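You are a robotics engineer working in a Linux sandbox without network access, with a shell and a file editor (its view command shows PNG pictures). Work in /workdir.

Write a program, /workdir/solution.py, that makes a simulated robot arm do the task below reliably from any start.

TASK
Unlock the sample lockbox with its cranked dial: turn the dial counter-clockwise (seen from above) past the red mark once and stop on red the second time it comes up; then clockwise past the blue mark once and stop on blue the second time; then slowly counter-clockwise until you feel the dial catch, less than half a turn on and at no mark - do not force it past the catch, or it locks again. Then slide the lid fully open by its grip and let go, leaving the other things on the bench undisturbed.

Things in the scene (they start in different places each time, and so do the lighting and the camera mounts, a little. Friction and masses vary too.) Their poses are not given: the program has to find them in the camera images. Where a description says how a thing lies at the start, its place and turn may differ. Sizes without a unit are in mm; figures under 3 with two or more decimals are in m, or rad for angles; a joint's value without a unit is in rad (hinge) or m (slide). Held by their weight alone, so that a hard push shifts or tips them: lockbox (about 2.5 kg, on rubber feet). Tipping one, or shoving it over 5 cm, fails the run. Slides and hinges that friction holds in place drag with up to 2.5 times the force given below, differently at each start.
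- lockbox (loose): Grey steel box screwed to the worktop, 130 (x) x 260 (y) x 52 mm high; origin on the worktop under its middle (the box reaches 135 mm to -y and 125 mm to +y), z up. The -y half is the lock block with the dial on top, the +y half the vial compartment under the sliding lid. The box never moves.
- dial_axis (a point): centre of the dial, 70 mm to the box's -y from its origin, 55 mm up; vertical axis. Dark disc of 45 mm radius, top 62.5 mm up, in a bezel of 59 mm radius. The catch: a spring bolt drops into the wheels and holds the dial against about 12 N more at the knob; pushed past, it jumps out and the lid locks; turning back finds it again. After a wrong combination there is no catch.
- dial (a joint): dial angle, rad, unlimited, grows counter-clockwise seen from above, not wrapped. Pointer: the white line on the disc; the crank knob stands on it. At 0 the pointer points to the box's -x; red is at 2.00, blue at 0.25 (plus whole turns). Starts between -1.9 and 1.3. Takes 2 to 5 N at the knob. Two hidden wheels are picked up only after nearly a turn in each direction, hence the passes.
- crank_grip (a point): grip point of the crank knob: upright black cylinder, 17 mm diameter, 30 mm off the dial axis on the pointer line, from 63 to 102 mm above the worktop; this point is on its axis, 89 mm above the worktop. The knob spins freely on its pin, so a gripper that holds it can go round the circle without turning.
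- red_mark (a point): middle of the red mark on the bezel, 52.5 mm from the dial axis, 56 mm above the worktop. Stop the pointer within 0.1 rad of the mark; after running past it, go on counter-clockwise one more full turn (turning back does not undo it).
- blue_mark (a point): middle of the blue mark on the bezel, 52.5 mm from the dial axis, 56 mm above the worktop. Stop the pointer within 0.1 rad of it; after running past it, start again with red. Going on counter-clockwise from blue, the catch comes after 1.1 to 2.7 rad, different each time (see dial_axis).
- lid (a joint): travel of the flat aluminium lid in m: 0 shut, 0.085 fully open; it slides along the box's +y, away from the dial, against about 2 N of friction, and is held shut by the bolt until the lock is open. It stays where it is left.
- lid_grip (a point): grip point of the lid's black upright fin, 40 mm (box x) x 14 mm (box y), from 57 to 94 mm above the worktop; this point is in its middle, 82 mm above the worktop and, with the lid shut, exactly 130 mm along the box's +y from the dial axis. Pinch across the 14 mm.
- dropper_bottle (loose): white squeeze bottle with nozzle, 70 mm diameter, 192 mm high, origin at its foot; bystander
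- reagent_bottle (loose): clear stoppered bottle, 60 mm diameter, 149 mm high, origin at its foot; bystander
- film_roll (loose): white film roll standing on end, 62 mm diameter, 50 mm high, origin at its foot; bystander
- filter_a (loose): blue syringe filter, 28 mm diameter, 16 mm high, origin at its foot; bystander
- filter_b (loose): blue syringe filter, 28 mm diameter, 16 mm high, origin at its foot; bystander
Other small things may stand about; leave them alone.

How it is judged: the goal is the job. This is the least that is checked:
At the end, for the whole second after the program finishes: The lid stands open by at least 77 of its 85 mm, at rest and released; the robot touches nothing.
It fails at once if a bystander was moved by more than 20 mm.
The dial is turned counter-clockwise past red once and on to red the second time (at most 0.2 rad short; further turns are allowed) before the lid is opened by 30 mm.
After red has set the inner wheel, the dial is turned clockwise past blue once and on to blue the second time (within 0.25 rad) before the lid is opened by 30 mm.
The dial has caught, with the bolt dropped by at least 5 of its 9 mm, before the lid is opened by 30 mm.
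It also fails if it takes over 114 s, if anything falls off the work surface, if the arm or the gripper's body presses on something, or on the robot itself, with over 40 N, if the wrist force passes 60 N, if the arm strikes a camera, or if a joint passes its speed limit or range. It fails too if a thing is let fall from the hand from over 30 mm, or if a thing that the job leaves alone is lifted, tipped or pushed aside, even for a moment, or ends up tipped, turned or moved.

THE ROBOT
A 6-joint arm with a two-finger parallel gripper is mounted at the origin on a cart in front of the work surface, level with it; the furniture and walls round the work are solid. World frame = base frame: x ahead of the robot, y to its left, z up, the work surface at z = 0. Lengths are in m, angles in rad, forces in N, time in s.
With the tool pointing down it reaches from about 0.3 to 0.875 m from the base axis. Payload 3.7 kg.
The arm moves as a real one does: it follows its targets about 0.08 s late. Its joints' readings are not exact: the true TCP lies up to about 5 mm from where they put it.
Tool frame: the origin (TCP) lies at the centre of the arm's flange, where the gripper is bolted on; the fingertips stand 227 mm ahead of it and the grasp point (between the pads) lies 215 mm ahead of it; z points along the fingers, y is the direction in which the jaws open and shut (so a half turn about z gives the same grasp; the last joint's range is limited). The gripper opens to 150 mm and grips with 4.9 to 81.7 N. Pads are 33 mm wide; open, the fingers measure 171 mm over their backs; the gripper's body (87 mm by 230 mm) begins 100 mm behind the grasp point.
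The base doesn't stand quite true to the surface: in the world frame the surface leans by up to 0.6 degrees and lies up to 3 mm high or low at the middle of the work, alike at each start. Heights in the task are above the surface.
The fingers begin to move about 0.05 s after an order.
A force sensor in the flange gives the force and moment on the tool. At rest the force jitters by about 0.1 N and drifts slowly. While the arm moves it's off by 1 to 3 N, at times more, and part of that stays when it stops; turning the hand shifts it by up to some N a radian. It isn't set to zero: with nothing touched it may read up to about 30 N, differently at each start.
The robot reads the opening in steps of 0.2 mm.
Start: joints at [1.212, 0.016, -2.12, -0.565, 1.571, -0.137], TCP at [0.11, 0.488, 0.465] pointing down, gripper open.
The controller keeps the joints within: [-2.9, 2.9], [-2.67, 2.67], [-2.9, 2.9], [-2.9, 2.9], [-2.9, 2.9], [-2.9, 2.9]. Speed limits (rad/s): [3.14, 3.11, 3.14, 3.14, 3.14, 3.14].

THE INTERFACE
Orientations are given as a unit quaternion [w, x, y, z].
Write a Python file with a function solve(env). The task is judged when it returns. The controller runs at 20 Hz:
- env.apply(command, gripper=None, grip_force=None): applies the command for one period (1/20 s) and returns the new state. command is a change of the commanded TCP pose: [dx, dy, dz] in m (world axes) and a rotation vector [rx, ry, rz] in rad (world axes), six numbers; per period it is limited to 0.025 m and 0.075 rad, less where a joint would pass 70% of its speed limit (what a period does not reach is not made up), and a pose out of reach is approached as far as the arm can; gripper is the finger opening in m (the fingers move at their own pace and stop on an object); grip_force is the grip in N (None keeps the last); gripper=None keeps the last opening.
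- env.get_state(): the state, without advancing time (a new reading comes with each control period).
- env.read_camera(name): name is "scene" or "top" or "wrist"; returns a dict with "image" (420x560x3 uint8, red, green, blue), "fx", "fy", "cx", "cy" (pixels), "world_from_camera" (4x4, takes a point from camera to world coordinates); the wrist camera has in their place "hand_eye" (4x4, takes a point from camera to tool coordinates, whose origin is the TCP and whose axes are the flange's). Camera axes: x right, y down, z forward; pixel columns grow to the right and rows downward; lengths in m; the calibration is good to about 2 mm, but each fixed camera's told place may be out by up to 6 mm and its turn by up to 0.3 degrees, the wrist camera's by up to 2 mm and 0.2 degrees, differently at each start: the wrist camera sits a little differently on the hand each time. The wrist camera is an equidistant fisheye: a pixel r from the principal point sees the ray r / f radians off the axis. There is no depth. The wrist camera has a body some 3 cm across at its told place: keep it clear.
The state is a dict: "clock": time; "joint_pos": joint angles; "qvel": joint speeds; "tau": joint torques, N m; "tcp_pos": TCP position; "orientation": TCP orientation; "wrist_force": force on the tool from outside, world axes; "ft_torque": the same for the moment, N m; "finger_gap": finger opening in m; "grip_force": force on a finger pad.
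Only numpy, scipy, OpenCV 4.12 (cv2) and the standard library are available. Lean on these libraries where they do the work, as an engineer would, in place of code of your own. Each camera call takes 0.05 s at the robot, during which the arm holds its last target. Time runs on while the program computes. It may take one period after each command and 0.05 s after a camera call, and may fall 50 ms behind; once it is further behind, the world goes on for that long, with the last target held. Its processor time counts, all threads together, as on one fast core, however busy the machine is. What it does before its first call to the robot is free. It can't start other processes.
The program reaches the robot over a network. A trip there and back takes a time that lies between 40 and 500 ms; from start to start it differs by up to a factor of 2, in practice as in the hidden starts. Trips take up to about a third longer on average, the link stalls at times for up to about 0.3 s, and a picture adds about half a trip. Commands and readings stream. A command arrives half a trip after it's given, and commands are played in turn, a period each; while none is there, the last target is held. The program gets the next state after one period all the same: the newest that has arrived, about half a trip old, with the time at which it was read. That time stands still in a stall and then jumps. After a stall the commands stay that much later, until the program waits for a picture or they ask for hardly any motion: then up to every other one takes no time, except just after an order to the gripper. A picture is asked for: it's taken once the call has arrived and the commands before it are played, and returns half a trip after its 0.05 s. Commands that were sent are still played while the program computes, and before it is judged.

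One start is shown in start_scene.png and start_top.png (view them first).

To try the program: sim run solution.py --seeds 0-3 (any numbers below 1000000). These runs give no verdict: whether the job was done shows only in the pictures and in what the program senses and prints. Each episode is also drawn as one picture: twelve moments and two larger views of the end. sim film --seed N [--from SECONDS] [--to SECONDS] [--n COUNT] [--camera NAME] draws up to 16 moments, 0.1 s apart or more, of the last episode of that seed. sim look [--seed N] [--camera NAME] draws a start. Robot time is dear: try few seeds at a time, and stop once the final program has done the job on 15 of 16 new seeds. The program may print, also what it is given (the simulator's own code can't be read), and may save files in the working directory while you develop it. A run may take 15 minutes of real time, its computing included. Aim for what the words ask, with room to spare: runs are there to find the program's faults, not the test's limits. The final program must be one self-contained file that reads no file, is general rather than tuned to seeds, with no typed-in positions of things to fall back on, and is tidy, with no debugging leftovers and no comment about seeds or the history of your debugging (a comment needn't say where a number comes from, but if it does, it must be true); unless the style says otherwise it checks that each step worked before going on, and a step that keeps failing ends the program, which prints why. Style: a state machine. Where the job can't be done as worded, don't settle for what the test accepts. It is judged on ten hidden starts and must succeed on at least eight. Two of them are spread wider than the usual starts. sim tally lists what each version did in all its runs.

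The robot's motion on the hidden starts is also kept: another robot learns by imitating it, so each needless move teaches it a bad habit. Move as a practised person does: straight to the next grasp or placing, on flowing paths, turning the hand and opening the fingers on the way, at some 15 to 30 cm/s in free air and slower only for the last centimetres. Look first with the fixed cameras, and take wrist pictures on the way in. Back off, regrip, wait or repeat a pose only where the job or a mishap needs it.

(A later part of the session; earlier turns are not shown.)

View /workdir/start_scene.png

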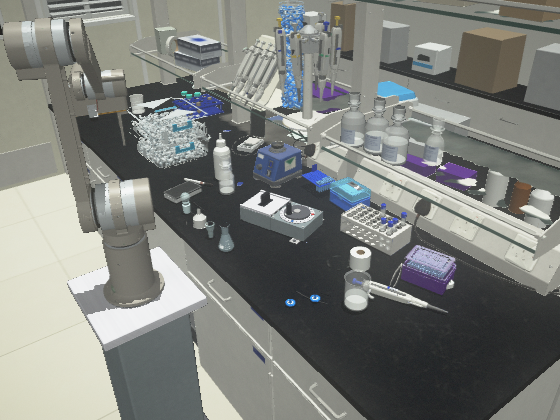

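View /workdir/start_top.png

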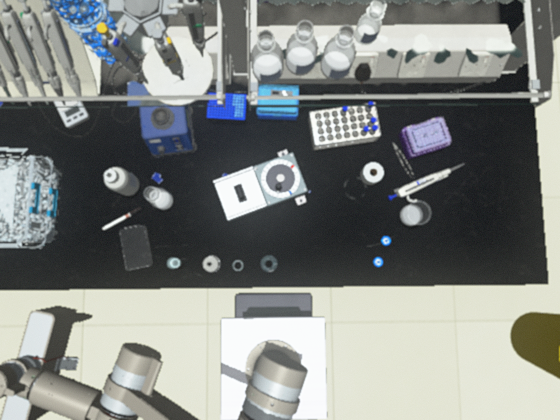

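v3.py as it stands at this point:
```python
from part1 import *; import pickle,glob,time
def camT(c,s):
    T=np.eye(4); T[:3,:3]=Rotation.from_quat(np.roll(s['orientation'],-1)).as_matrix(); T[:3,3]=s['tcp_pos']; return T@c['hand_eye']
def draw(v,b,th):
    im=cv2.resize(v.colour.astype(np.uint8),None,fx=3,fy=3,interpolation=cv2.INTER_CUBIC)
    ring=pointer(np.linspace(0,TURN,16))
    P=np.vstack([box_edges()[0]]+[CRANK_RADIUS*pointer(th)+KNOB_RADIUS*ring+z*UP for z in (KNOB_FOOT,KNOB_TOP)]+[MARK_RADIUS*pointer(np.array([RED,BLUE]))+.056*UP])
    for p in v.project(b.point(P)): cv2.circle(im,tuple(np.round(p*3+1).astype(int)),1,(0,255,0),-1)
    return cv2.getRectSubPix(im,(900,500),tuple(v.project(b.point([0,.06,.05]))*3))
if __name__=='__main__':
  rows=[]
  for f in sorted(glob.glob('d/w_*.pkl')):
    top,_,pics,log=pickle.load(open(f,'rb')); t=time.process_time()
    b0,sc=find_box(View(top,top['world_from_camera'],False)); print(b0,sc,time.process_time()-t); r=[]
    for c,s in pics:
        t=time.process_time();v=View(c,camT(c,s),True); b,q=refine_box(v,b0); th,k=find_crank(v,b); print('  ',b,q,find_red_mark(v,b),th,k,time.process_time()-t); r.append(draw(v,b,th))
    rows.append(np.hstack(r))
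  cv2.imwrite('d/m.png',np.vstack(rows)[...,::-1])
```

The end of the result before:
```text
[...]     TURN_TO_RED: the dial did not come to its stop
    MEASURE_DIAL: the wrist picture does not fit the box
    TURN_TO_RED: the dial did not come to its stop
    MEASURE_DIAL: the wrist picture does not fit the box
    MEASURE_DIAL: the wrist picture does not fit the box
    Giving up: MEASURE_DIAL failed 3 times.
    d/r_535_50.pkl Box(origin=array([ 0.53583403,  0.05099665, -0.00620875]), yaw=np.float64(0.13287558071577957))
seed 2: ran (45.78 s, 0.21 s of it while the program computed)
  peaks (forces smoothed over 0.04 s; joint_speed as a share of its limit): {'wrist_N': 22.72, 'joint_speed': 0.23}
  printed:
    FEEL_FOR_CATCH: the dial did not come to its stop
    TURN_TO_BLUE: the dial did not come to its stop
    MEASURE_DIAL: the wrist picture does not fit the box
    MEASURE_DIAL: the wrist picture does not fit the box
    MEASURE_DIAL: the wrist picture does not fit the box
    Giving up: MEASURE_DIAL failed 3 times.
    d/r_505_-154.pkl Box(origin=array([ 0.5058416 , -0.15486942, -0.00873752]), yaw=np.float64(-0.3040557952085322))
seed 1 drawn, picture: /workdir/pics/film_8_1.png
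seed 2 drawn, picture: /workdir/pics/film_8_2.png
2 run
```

```bash
cd /workdir; cat > tr.py <<'E'
import sys,pickle,numpy as np
o,yaw,pics,log=pickle.load(open(sys.argv[1],'rb')); a,b,k=map(float,sys.argv[2:5])
for i,(t,ang,c,f0,s) in enumerate(log):
    if c is None or not a<s['clock']<b or i%k: continue
    from scipy.spatial.transform import Rotation
    p=s['tcp_pos']+Rotation.from_quat(np.roll(s['orientation'],-1)).apply([0,0,.215]); f=s['wrist_force']-f0
    if 'lid' in t or t=='let_go':
        R=Rotation.from_euler('z',-yaw); print(t[:9],'%.2f'%s['clock'],(R.apply(p-o)*1e3).round(1),R.apply(f).round(1),round(s['finger_gap']*1e3,1)); continue
    d=(p-c)[:2]; r=np.linalg.norm(d); u=d/r
    print(t[-5:],'%.2f cmd %.3f ang %.3f r %.1f Fr %.1f Ft %.1f Fz %.1f gap %.1f'%(s['clock'],ang%6.28318,(np.arctan2(-u[1],-u[0])-yaw)%6.28318,r*1e3,f[:2]@u,f[1]*u[0]-f[0]*u[1],f[2],s['finger_gap']*1e3),((c-o)*1e3).round(1))
E
python3 tr.py d/r_505_-154.pkl 4 23 3; cat > pv.py <<'E'
from v3 import *; import sys
ims=[]
for f in sys.argv[1:]:
    o,yaw,pics,log=pickle.load(open(f,'rb')); b=find_box(View(pics[0][1],pics[0][1]['world_from_camera'],False))[0]
    for t,c,s in pics:
        if t!='measure_dial': continue
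        v=View(c,camT(c,s),True); b2,q=refine_box(v,b); print(round(s['clock'],1),b2,q,find_red_mark(v,b2),find_crank(v,b2),abs(s['qvel']).max()); ims.append(cv2.resize(draw(v,b2,find_crank(v,b2)[0]),(600,333),interpolation=cv2.INTER_AREA))
        if q>.7:b=b2
while len(ims)%3: ims.append(ims[0]*0)
cv2.imwrite('d/m.png',np.vstack([np.hstack(ims[i:i+3]) for i in range(0,len(ims),3)])[...,::-1])
E
python3 pv.py d/r_*
```

View /workdir/d/m.png

```text
_knob 4.13 cmd 0.028 ang 6.001 r 39.6 Fr 0.9 Ft 1.2 Fz 0.4 gap 49.9 [ 2.5 -0.2 89.5]
_knob 4.28 cmd 0.028 ang 6.000 r 39.4 Fr 0.7 Ft 1.1 Fz 0.6 gap 49.9 [ 2.5 -0.2 89.5]
_knob 4.44 cmd 0.028 ang 5.996 r 38.0 Fr 0.9 Ft 0.5 Fz 1.1 gap 49.9 [ 2.5 -0.2 89.5]
_knob 4.58 cmd 0.028 ang 6.053 r 35.2 Fr 0.9 Ft 1.1 Fz 0.8 gap 49.9 [ 2.5 -0.2 89.5]
_knob 4.73 cmd 0.028 ang 6.182 r 31.1 Fr 0.1 Ft 0.8 Fz 2.0 gap 49.9 [ 2.5 -0.2 89.5]
_knob 4.73 cmd 0.028 ang 6.182 r 31.1 Fr 0.1 Ft 0.8 Fz 2.0 gap 49.9 [ 2.5 -0.2 89.5]
_knob 5.03 cmd 0.028 ang 0.017 r 31.6 Fr 2.5 Ft 0.7 Fz -1.2 gap 49.9 [ 2.5 -0.2 89.5]
_knob 5.18 cmd 0.028 ang 0.035 r 28.2 Fr 1.1 Ft 1.4 Fz -0.9 gap 49.9 [ 2.5 -0.2 89.5]
_knob 5.34 cmd 0.028 ang 0.025 r 30.0 Fr 1.6 Ft 1.2 Fz -0.2 gap 49.4 [ 2.5 -0.2 89.5]
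_knob 5.48 cmd 0.028 ang 0.028 r 29.5 Fr 1.8 Ft 0.7 Fz 0.4 gap 29.4 [ 2.5 -0.2 89.5]
_knob 5.62 cmd 0.028 ang 0.025 r 29.5 Fr 1.2 Ft 0.9 Fz -1.5 gap 16.3 [ 2.5 -0.2 89.5]
o_red 5.78 cmd 0.058 ang 0.025 r 29.5 Fr -1.0 Ft -0.1 Fz -1.7 gap 16.3 [ 2.5 -0.2 89.5]
o_red 5.93 cmd 0.243 ang 0.025 r 29.5 Fr -1.6 Ft -0.3 Fz -2.4 gap 16.3 [ 2.5 -0.2 89.5]
o_red 6.09 cmd 0.613 ang 0.047 r 29.6 Fr -2.6 Ft -2.7 Fz -3.3 gap 16.3 [ 2.5 -0.2 89.4]
o_red 6.23 cmd 1.057 ang 0.191 r 29.8 Fr -5.8 Ft -2.4 Fz -10.6 gap 16.3 [ 2.6 -0.2 89.4]
o_red 6.38 cmd 1.501 ang 0.522 r 29.9 Fr -4.3 Ft -2.6 Fz -8.1 gap 16.3 [ 2.7 -0.3 89.2]
o_red 6.52 cmd 1.946 ang 0.924 r 29.7 Fr -2.0 Ft -1.9 Fz -5.1 gap 16.3 [ 2.8 -0.2 89.2]
o_red 6.68 cmd 2.390 ang 1.461 r 29.7 Fr -4.4 Ft -2.1 Fz -3.1 gap 16.3 [ 2.8 -0.2 89.1]
o_red 6.83 cmd 2.835 ang 1.914 r 30.1 Fr -8.3 Ft -1.9 Fz 3.0 gap 16.3 [ 2.8 -0.1 89.1]
o_red 6.98 cmd 3.279 ang 2.348 r 30.4 Fr -9.9 Ft -2.3 Fz 7.0 gap 16.3 [ 2.8  0.1 89.1]
o_red 7.13 cmd 3.724 ang 2.755 r 30.8 Fr -11.6 Ft -2.0 Fz 9.6 gap 16.3 [ 2.7  0.2 89.1]
o_red 7.28 cmd 4.168 ang 3.115 r 30.7 Fr -7.4 Ft -4.7 Fz 7.2 gap 16.3 [ 2.5  0.3 89.2]
o_red 7.44 cmd 4.613 ang 3.554 r 30.5 Fr -1.9 Ft -4.9 Fz 3.4 gap 16.3 [ 2.4  0.4 89.2]
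o_red 7.55 cmd 5.057 ang 3.900 r 30.2 Fr 1.0 Ft -5.0 Fz 1.5 gap 16.3 [ 2.4  0.4 89.2]
o_red 7.72 cmd 5.502 ang 4.462 r 29.9 Fr 0.9 Ft -4.9 Fz 1.9 gap 16.3 [ 2.4  0.4 89.2]
o_red 7.89 cmd 5.946 ang 5.003 r 29.9 Fr -4.9 Ft -5.4 Fz 1.4 gap 16.3 [ 2.4  0.4 89.2]
o_red 8.00 cmd 0.108 ang 5.320 r 30.0 Fr -5.2 Ft -5.8 Fz 0.8 gap 16.3 [ 2.4  0.3 89.2]
o_red 8.18 cmd 0.552 ang 5.842 r 30.0 Fr -5.5 Ft -4.5 Fz 0.5 gap 16.3 [ 2.5  0.2 89.1]
o_red 8.34 cmd 0.997 ang 0.004 r 29.8 Fr 0.0 Ft -5.3 Fz 6.5 gap 16.3 [ 2.5  0.2 89.1]
o_red 8.48 cmd 1.440 ang 0.412 r 29.7 Fr -0.7 Ft -4.2 Fz 4.0 gap 16.3 [ 2.5  0.2 89.1]
o_red 8.62 cmd 1.810 ang 0.866 r 29.6 Fr 2.4 Ft -4.3 Fz 6.0 gap 16.3 [ 2.5  0.2 89.1]
o_red 8.78 cmd 1.995 ang 1.353 r 29.6 Fr 1.8 Ft -4.5 Fz 5.4 gap 16.3 [ 2.5  0.1 89.2]
o_red 8.93 cmd 2.025 ang 1.747 r 30.0 Fr -2.8 Ft -3.8 Fz 5.4 gap 16.3 [ 2.5  0.1 89.2]
o_red 9.07 cmd 2.025 ang 1.954 r 30.1 Fr -2.2 Ft -4.5 Fz 6.0 gap 16.3 [ 2.5  0.2 89.2]
_blue 9.54 cmd 2.024 ang 2.002 r 30.1 Fr -1.1 Ft -4.4 Fz 5.6 gap 16.3 [ 2.5  0.2 89.2]
_blue 9.62 cmd 1.953 ang 2.002 r 30.1 Fr -1.2 Ft -4.3 Fz 5.6 gap 16.3 [ 2.5  0.2 89.2]
_blue 9.85 cmd 1.695 ang 2.002 r 30.1 Fr -1.0 Ft -4.3 Fz 5.8 gap 16.3 [ 2.5  0.2 89.2]
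_blue 9.99 cmd 1.278 ang 1.996 r 30.0 Fr 0.2 Ft 0.3 Fz 5.8 gap 16.3 [ 2.5  0.2 89.3]
_blue 10.12 cmd 0.828 ang 1.873 r 29.9 Fr 2.2 Ft 3.7 Fz 2.5 gap 16.3 [ 2.5  0.2 89.3]
_blue 10.29 cmd 0.379 ang 1.426 r 29.8 Fr 0.7 Ft 3.8 Fz 3.7 gap 16.3 [ 2.5  0.2 89.3]
_blue 10.43 cmd 6.213 ang 1.016 r 29.9 Fr -3.4 Ft 3.5 Fz 2.5 gap 16.3 [ 2.5  0.2 89.3]
_blue 10.59 cmd 5.764 ang 0.524 r 29.9 Fr -3.4 Ft 3.4 Fz 2.5 gap 16.3 [ 2.6  0.2 89.3]
_blue 10.74 cmd 5.315 ang 0.083 r 29.9 Fr -0.2 Ft 3.1 Fz 6.7 gap 16.3 [ 2.6  0.2 89.3]
_blue 10.88 cmd 4.866 ang 5.945 r 30.2 Fr -6.0 Ft 3.6 Fz -2.6 gap 16.3 [ 2.6  0.2 89.3]
_blue 11.05 cmd 4.416 ang 5.430 r 30.0 Fr -0.4 Ft 2.2 Fz 5.4 gap 16.3 [ 2.7  0.2 89.3]
_blue 11.18 cmd 3.967 ang 5.017 r 30.1 Fr -2.2 Ft 2.2 Fz 5.7 gap 16.3 [ 2.7  0.1 89.3]
_blue 11.36 cmd 3.518 ang 4.494 r 30.3 Fr -5.7 Ft 2.3 Fz 6.8 gap 16.3 [ 2.7  0.1 89.4]
_blue 11.50 cmd 3.069 ang 4.086 r 30.6 Fr -7.3 Ft 1.7 Fz 9.3 gap 16.3 [ 2.6  0.  89.4]
_blue 11.64 cmd 2.619 ang 3.688 r 30.7 Fr -6.9 Ft 2.2 Fz 10.2 gap 16.3 [ 2.5 -0.1 89.5]
_blue 11.80 cmd 2.170 ang 3.258 r 30.6 Fr -3.0 Ft 2.6 Fz 8.2 gap 16.3 [ 2.4 -0.1 89.5]
_blue 11.94 cmd 1.721 ang 2.856 r 30.5 Fr -1.2 Ft 2.4 Fz 10.2 gap 16.3 [ 2.4 -0.1 89.6]
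_blue 12.08 cmd 1.272 ang 2.437 r 29.8 Fr 5.3 Ft 4.8 Fz 1.1 gap 16.3 [ 2.4 -0.1 89.6]
_blue 12.25 cmd 0.824 ang 1.895 r 29.4 Fr 4.8 Ft 5.1 Fz 1.7 gap 16.3 [ 2.4 -0.2 89.6]
_blue 12.41 cmd 0.446 ang 1.396 r 29.2 Fr 3.5 Ft 4.3 Fz 3.1 gap 16.3 [ 2.4 -0.2 89.6]
_blue 12.56 cmd 0.256 ang 0.931 r 29.3 Fr -0.6 Ft 4.8 Fz 2.8 gap 16.3 [ 2.4 -0.3 89.6]
_blue 12.69 cmd 0.225 ang 0.550 r 29.5 Fr -1.8 Ft 4.8 Fz 3.0 gap 16.3 [ 2.4 -0.3 89.6]
_blue 12.85 cmd 0.225 ang 0.290 r 29.7 Fr -0.2 Ft 4.0 Fz 3.8 gap 16.3 [ 2.4 -0.3 89.6]
catch 13.28 cmd 0.247 ang 0.228 r 29.7 Fr 0.1 Ft 4.1 Fz 3.6 gap 16.3 [ 2.4 -0.3 89.6]
catch 13.43 cmd 0.337 ang 0.226 r 29.7 Fr -0.3 Ft 4.3 Fz 2.5 gap 16.3 [ 2.4 -0.3 89.6]
catch 13.57 cmd 0.472 ang 0.233 r 29.7 Fr 0.0 Ft -0.5 Fz 3.1 gap 16.3 [ 2.4 -0.3 89.6]
catch 13.73 cmd 0.607 ang 0.336 r 29.7 Fr -1.6 Ft -3.2 Fz -2.4 gap 16.3 [ 2.4 -0.3 89.6]
catch 13.88 cmd 0.742 ang 0.505 r 29.7 Fr -1.4 Ft -3.2 Fz -1.4 gap 16.3 [ 2.5 -0.3 89.5]
catch 14.04 cmd 0.877 ang 0.670 r 29.6 Fr -1.7 Ft -2.8 Fz -2.1 gap 16.3 [ 2.5 -0.3 89.5]
catch 14.18 cmd 0.999 ang 0.789 r 29.6 Fr -3.0 Ft -2.4 Fz -1.7 gap 16.3 [ 2.5 -0.2 89.4]
catch 14.33 cmd 1.087 ang 0.921 r 29.6 Fr -3.2 Ft -3.0 Fz -1.4 gap 16.3 [ 2.6 -0.2 89.4]
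catch 14.48 cmd 1.152 ang 1.037 r 29.7 Fr -2.8 Ft -2.5 Fz -0.8 gap 16.3 [ 2.6 -0.2 89.3]
catch 14.60 cmd 1.200 ang 1.106 r 29.7 Fr -3.7 Ft -2.2 Fz -0.7 gap 16.3 [ 2.7 -0.1 89.3]
catch 14.77 cmd 1.245 ang 1.176 r 29.8 Fr -3.5 Ft -2.4 Fz -0.4 gap 16.3 [ 2.7 -0.1 89.3]
catch 14.94 cmd 1.290 ang 1.230 r 29.8 Fr -3.0 Ft -2.5 Fz 0.6 gap 16.3 [ 2.7 -0.1 89.2]
catch 15.08 cmd 1.335 ang 1.275 r 29.9 Fr -3.1 Ft -3.2 Fz 1.1 gap 16.3 [ 2.8 -0.  89.2]
catch 15.23 cmd 1.380 ang 1.324 r 29.9 Fr -2.9 Ft -2.0 Fz 1.3 gap 16.3 [ 2.8  0.  89.2]
catch 15.38 cmd 1.425 ang 1.369 r 30.0 Fr -3.4 Ft -2.3 Fz 2.3 gap 16.3 [ 2.8  0.1 89.2]
catch 15.53 cmd 1.470 ang 1.413 r 30.0 Fr -3.0 Ft -2.8 Fz 3.5 gap 16.3 [ 2.9  0.1 89.2]
catch 15.66 cmd 1.515 ang 1.450 r 30.1 Fr -3.7 Ft -2.9 Fz 4.0 gap 16.3 [ 2.9  0.2 89.2]
catch 15.82 cmd 1.560 ang 1.500 r 30.2 Fr -5.0 Ft -3.0 Fz 4.3 gap 16.3 [ 2.9  0.3 89.2]
catch 15.98 cmd 1.605 ang 1.549 r 30.3 Fr -5.8 Ft -2.1 Fz 4.2 gap 16.3 [ 2.9  0.3 89.2]
catch 16.12 cmd 1.650 ang 1.591 r 30.4 Fr -5.5 Ft -2.4 Fz 4.5 gap 16.3 [ 3.   0.4 89.2]
catch 16.28 cmd 1.695 ang 1.636 r 30.5 Fr -4.8 Ft -1.8 Fz 4.4 gap 16.3 [ 3.   0.5 89.2]
catch 16.44 cmd 1.740 ang 1.681 r 30.6 Fr -4.9 Ft -2.4 Fz 4.6 gap 16.3 [ 3.   0.6 89.3]
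catch 16.58 cmd 1.785 ang 1.721 r 30.7 Fr -4.7 Ft -2.6 Fz 5.1 gap 16.3 [ 3.   0.7 89.3]
catch 16.73 cmd 1.830 ang 1.765 r 30.7 Fr -4.0 Ft -2.0 Fz 4.5 gap 16.3 [ 3.   0.8 89.3]
catch 16.79 cmd 1.875 ang 1.783 r 30.8 Fr -3.7 Ft -1.8 Fz 4.0 gap 16.3 [ 3.   0.8 89.3]
catch 17.03 cmd 1.912 ang 1.844 r 30.8 Fr -3.1 Ft -1.7 Fz 3.5 gap 16.3 [ 3.   0.9 89.3]
catch 17.18 cmd 1.957 ang 1.866 r 30.8 Fr -3.1 Ft -3.0 Fz 4.2 gap 16.3 [ 3.1  0.9 89.3]
catch 17.32 cmd 1.997 ang 1.901 r 30.9 Fr -3.6 Ft -2.8 Fz 4.8 gap 16.3 [ 3.1  1.  89.3]
catch 17.48 cmd 2.039 ang 1.944 r 31.0 Fr -3.6 Ft -2.8 Fz 4.5 gap 16.3 [ 3.   1.  89.3]
catch 17.62 cmd 2.084 ang 1.983 r 31.0 Fr -3.1 Ft -2.4 Fz 4.9 gap 16.3 [ 3.   1.1 89.4]
catch 17.78 cmd 2.123 ang 2.027 r 31.0 Fr -3.3 Ft -2.3 Fz 4.5 gap 16.3 [ 3.   1.2 89.4]
catch 17.94 cmd 2.161 ang 2.069 r 31.1 Fr -3.2 Ft -2.5 Fz 4.8 gap 16.3 [ 3.   1.2 89.4]
catch 18.09 cmd 2.206 ang 2.105 r 31.1 Fr -3.2 Ft -2.4 Fz 5.3 gap 16.3 [ 3.   1.3 89.4]
catch 18.23 cmd 2.242 ang 2.138 r 31.2 Fr -3.4 Ft -2.7 Fz 6.0 gap 16.3 [ 3.   1.3 89.4]
catch 18.38 cmd 2.275 ang 2.176 r 31.2 Fr -3.5 Ft -2.6 Fz 6.2 gap 16.3 [ 3.   1.4 89.5]
catch 18.51 cmd 2.318 ang 2.210 r 31.3 Fr -3.7 Ft -2.5 Fz 5.1 gap 16.3 [ 3.   1.5 89.5]
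catch 18.67 cmd 2.351 ang 2.246 r 31.3 Fr -2.9 Ft -1.8 Fz 4.5 gap 16.3 [ 2.9  1.5 89.5]
catch 18.81 cmd 2.388 ang 2.281 r 31.2 Fr -1.8 Ft -2.2 Fz 4.0 gap 16.3 [ 2.9  1.6 89.5]
catch 18.97 cmd 2.425 ang 2.325 r 31.1 Fr -0.2 Ft -2.2 Fz 2.6 gap 16.3 [ 2.9  1.6 89.5]
catch 18.97 cmd 2.439 ang 2.325 r 31.1 Fr -0.2 Ft -2.2 Fz 2.6 gap 16.3 [ 2.9  1.6 89.5]
catch 19.28 cmd 2.469 ang 2.410 r 30.9 Fr 3.5 Ft -2.3 Fz 0.7 gap 16.3 [ 2.9  1.6 89.5]
catch 19.43 cmd 2.514 ang 2.462 r 30.6 Fr 5.9 Ft -0.7 Fz -1.2 gap 16.3 [ 3.   1.5 89.5]
catch 19.57 cmd 2.559 ang 2.493 r 30.6 Fr 4.8 Ft -2.5 Fz -0.4 gap 16.3 [ 3.   1.4 89.4]
catch 19.73 cmd 2.604 ang 2.599 r 29.7 Fr 1.9 Ft 2.5 Fz 1.3 gap 16.3 [ 3.1  1.3 89.4]
catch 19.88 cmd 2.649 ang 2.613 r 29.8 Fr -0.8 Ft 0.7 Fz 4.3 gap 16.3 [ 3.1  1.3 89.4]
catch 20.02 cmd 2.694 ang 2.632 r 30.0 Fr -3.1 Ft -1.9 Fz 7.0 gap 16.3 [ 3.1  1.4 89.4]
catch 20.18 cmd 2.724 ang 2.668 r 30.0 Fr -4.2 Ft -2.9 Fz 7.8 gap 16.3 [ 3.   1.4 89.4]
catch 20.32 cmd 2.746 ang 2.712 r 30.0 Fr -4.5 Ft -2.8 Fz 8.3 gap 16.3 [ 3.   1.5 89.5]
catch 20.48 cmd 2.769 ang 2.737 r 30.0 Fr -4.2 Ft -2.6 Fz 7.8 gap 16.3 [ 2.9  1.5 89.5]
catch 20.63 cmd 2.791 ang 2.757 r 30.0 Fr -4.1 Ft -2.7 Fz 7.5 gap 16.3 [ 2.9  1.6 89.6]
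catch 20.78 cmd 2.814 ang 2.771 r 30.1 Fr -3.7 Ft -3.8 Fz 7.0 gap 16.3 [ 2.8  1.6 89.6]
catch 20.92 cmd 2.836 ang 2.778 r 30.1 Fr -3.7 Ft -5.0 Fz 7.4 gap 16.3 [ 2.7  1.6 89.7]
catch 21.07 cmd 2.859 ang 2.786 r 30.2 Fr -3.8 Ft -5.9 Fz 7.5 gap 16.3 [ 2.7  1.7 89.7]
catch 21.23 cmd 2.830 ang 2.794 r 30.2 Fr -4.0 Ft -7.9 Fz 7.7 gap 16.3 [ 2.6  1.7 89.7]
catch 21.38 cmd 2.676 ang 2.800 r 30.3 Fr -3.8 Ft -8.6 Fz 7.3 gap 16.3 [ 2.6  1.8 89.8]
catch 21.52 cmd 2.672 ang 2.791 r 30.3 Fr -3.4 Ft -3.5 Fz 10.5 gap 16.3 [ 2.5  1.8 89.8]
catch 21.66 cmd 2.672 ang 2.743 r 30.3 Fr -0.5 Ft 1.4 Fz 8.0 gap 16.3 [ 2.5  1.8 89.8]
catch 21.83 cmd 2.672 ang 2.737 r 30.3 Fr -0.4 Ft 1.8 Fz 7.4 gap 16.3 [ 2.5  1.8 89.8]
catch 21.98 cmd 2.672 ang 2.737 r 30.3 Fr -0.4 Ft 1.7 Fz 7.7 gap 16.3 [ 2.5  1.8 89.8]
catch 22.13 cmd 2.672 ang 2.737 r 30.3 Fr -0.4 Ft 1.6 Fz 7.6 gap 16.3 [ 2.5  1.8 89.8]
catch 22.28 cmd 2.672 ang 2.737 r 30.3 Fr -0.6 Ft 1.7 Fz 7.8 gap 16.3 [ 2.5  1.8 89.8]
catch 22.43 cmd 2.672 ang 2.737 r 30.3 Fr -0.4 Ft 1.6 Fz 7.7 gap 16.3 [ 2.5  1.8 89.8]
catch 22.57 cmd 2.672 ang 2.737 r 30.3 Fr -0.5 Ft 1.7 Fz 7.6 gap 16.3 [ 2.5  1.8 89.8]
catch 22.73 cmd 2.672 ang 2.737 r 30.3 Fr -0.7 Ft 1.8 Fz 7.8 gap 16.3 [ 2.5  1.8 89.8]
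catch 22.88 cmd 2.672 ang 2.737 r 30.3 Fr -0.3 Ft 1.7 Fz 7.5 gap 16.3 [ 2.5  1.8 89.8]
4.1 Box(origin=array([ 0.50830441, -0.15508508, -0.00819173]), yaw=np.float64(-0.29814118900813735)) 0.975 2.0 (np.float64(0.02840734641013931), np.float32(0.49796593)) 0.0022674212688769293
25.3 Box(origin=array([ 0.5058416 , -0.15486942, -0.00873752]), yaw=np.float64(-0.3040557952085322)) 0.9666666666666667 1.99 (np.float64(2.81840734641008), np.float32(0.49591154)) 0.0028940041028658685
41.1 Box(origin=array([ 0.49843279, -0.14876463, -0.01940589]), yaw=np.float64(-0.4077254067159493)) 0.5666666666666667 5.3 (np.float64(0.5084073464101291), np.float32(0.2638119)) 0.0021886918792895014
42.6 Box(origin=array([ 0.50416354, -0.15504496, -0.00743224]), yaw=np.float64(-0.31884710054622906)) 0.475 6.23 (np.float64(0.3434073464101326), np.float32(0.36155006)) 0.0015003440454071251
44.3 Box(origin=array([ 0.51686297, -0.15061859, -0.01049526]), yaw=np.float64(-0.19846485042329395)) 0.5166666666666667 0.21 (np.float64(0.17840734641013611), np.float32(0.24692483)) 0.001534495020039405
3.5 Box(origin=array([ 0.54820208,  0.05928091, -0.00640954]), yaw=np.float64(0.12919126701905448)) 0.9666666666666667 2.0 (np.float64(-0.9265926535898403), np.float32(0.44198743)) 0.0027723978297962376
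22.9 Box(origin=array([ 0.54643082,  0.05898315, -0.00658817]), yaw=np.float64(0.12550115481527446)) 0.9583333333333334 2.0 (np.float64(2.34840734641009), np.float32(0.40205947)) 0.0014205666363340033
35.0 Box(origin=array([ 0.53535488,  0.05103126, -0.00622441]), yaw=np.float64(0.11893061442882252)) 0.7833333333333333 2.07 (np.float64(2.4534073464100876), np.float32(0.41413233)) 0.0011207383567827627
36.5 Box(origin=array([ 0.53586321,  0.05108902, -0.00639698]), yaw=np.float64(0.18863007851553887)) 0.975 1.99 (np.float64(2.378407346410089), np.float32(0.4020293)) 0.002739790883181681
48.5 Box(origin=array([ 0.52307348,  0.04168465, -0.00646818]), yaw=np.float64(0.1840415733552364)) 0.825 2.05 (np.float64(2.438407346410088), np.float32(0.42178196)) 0.00209189518111401
50.0 Box(origin=array([ 0.52369082,  0.04152986, -0.00663403]), yaw=np.float64(0.24058623237050095)) 0.95 2.0 (np.float64(2.383407346410089), np.float32(0.41237462)) 0.0014181339574289302
```

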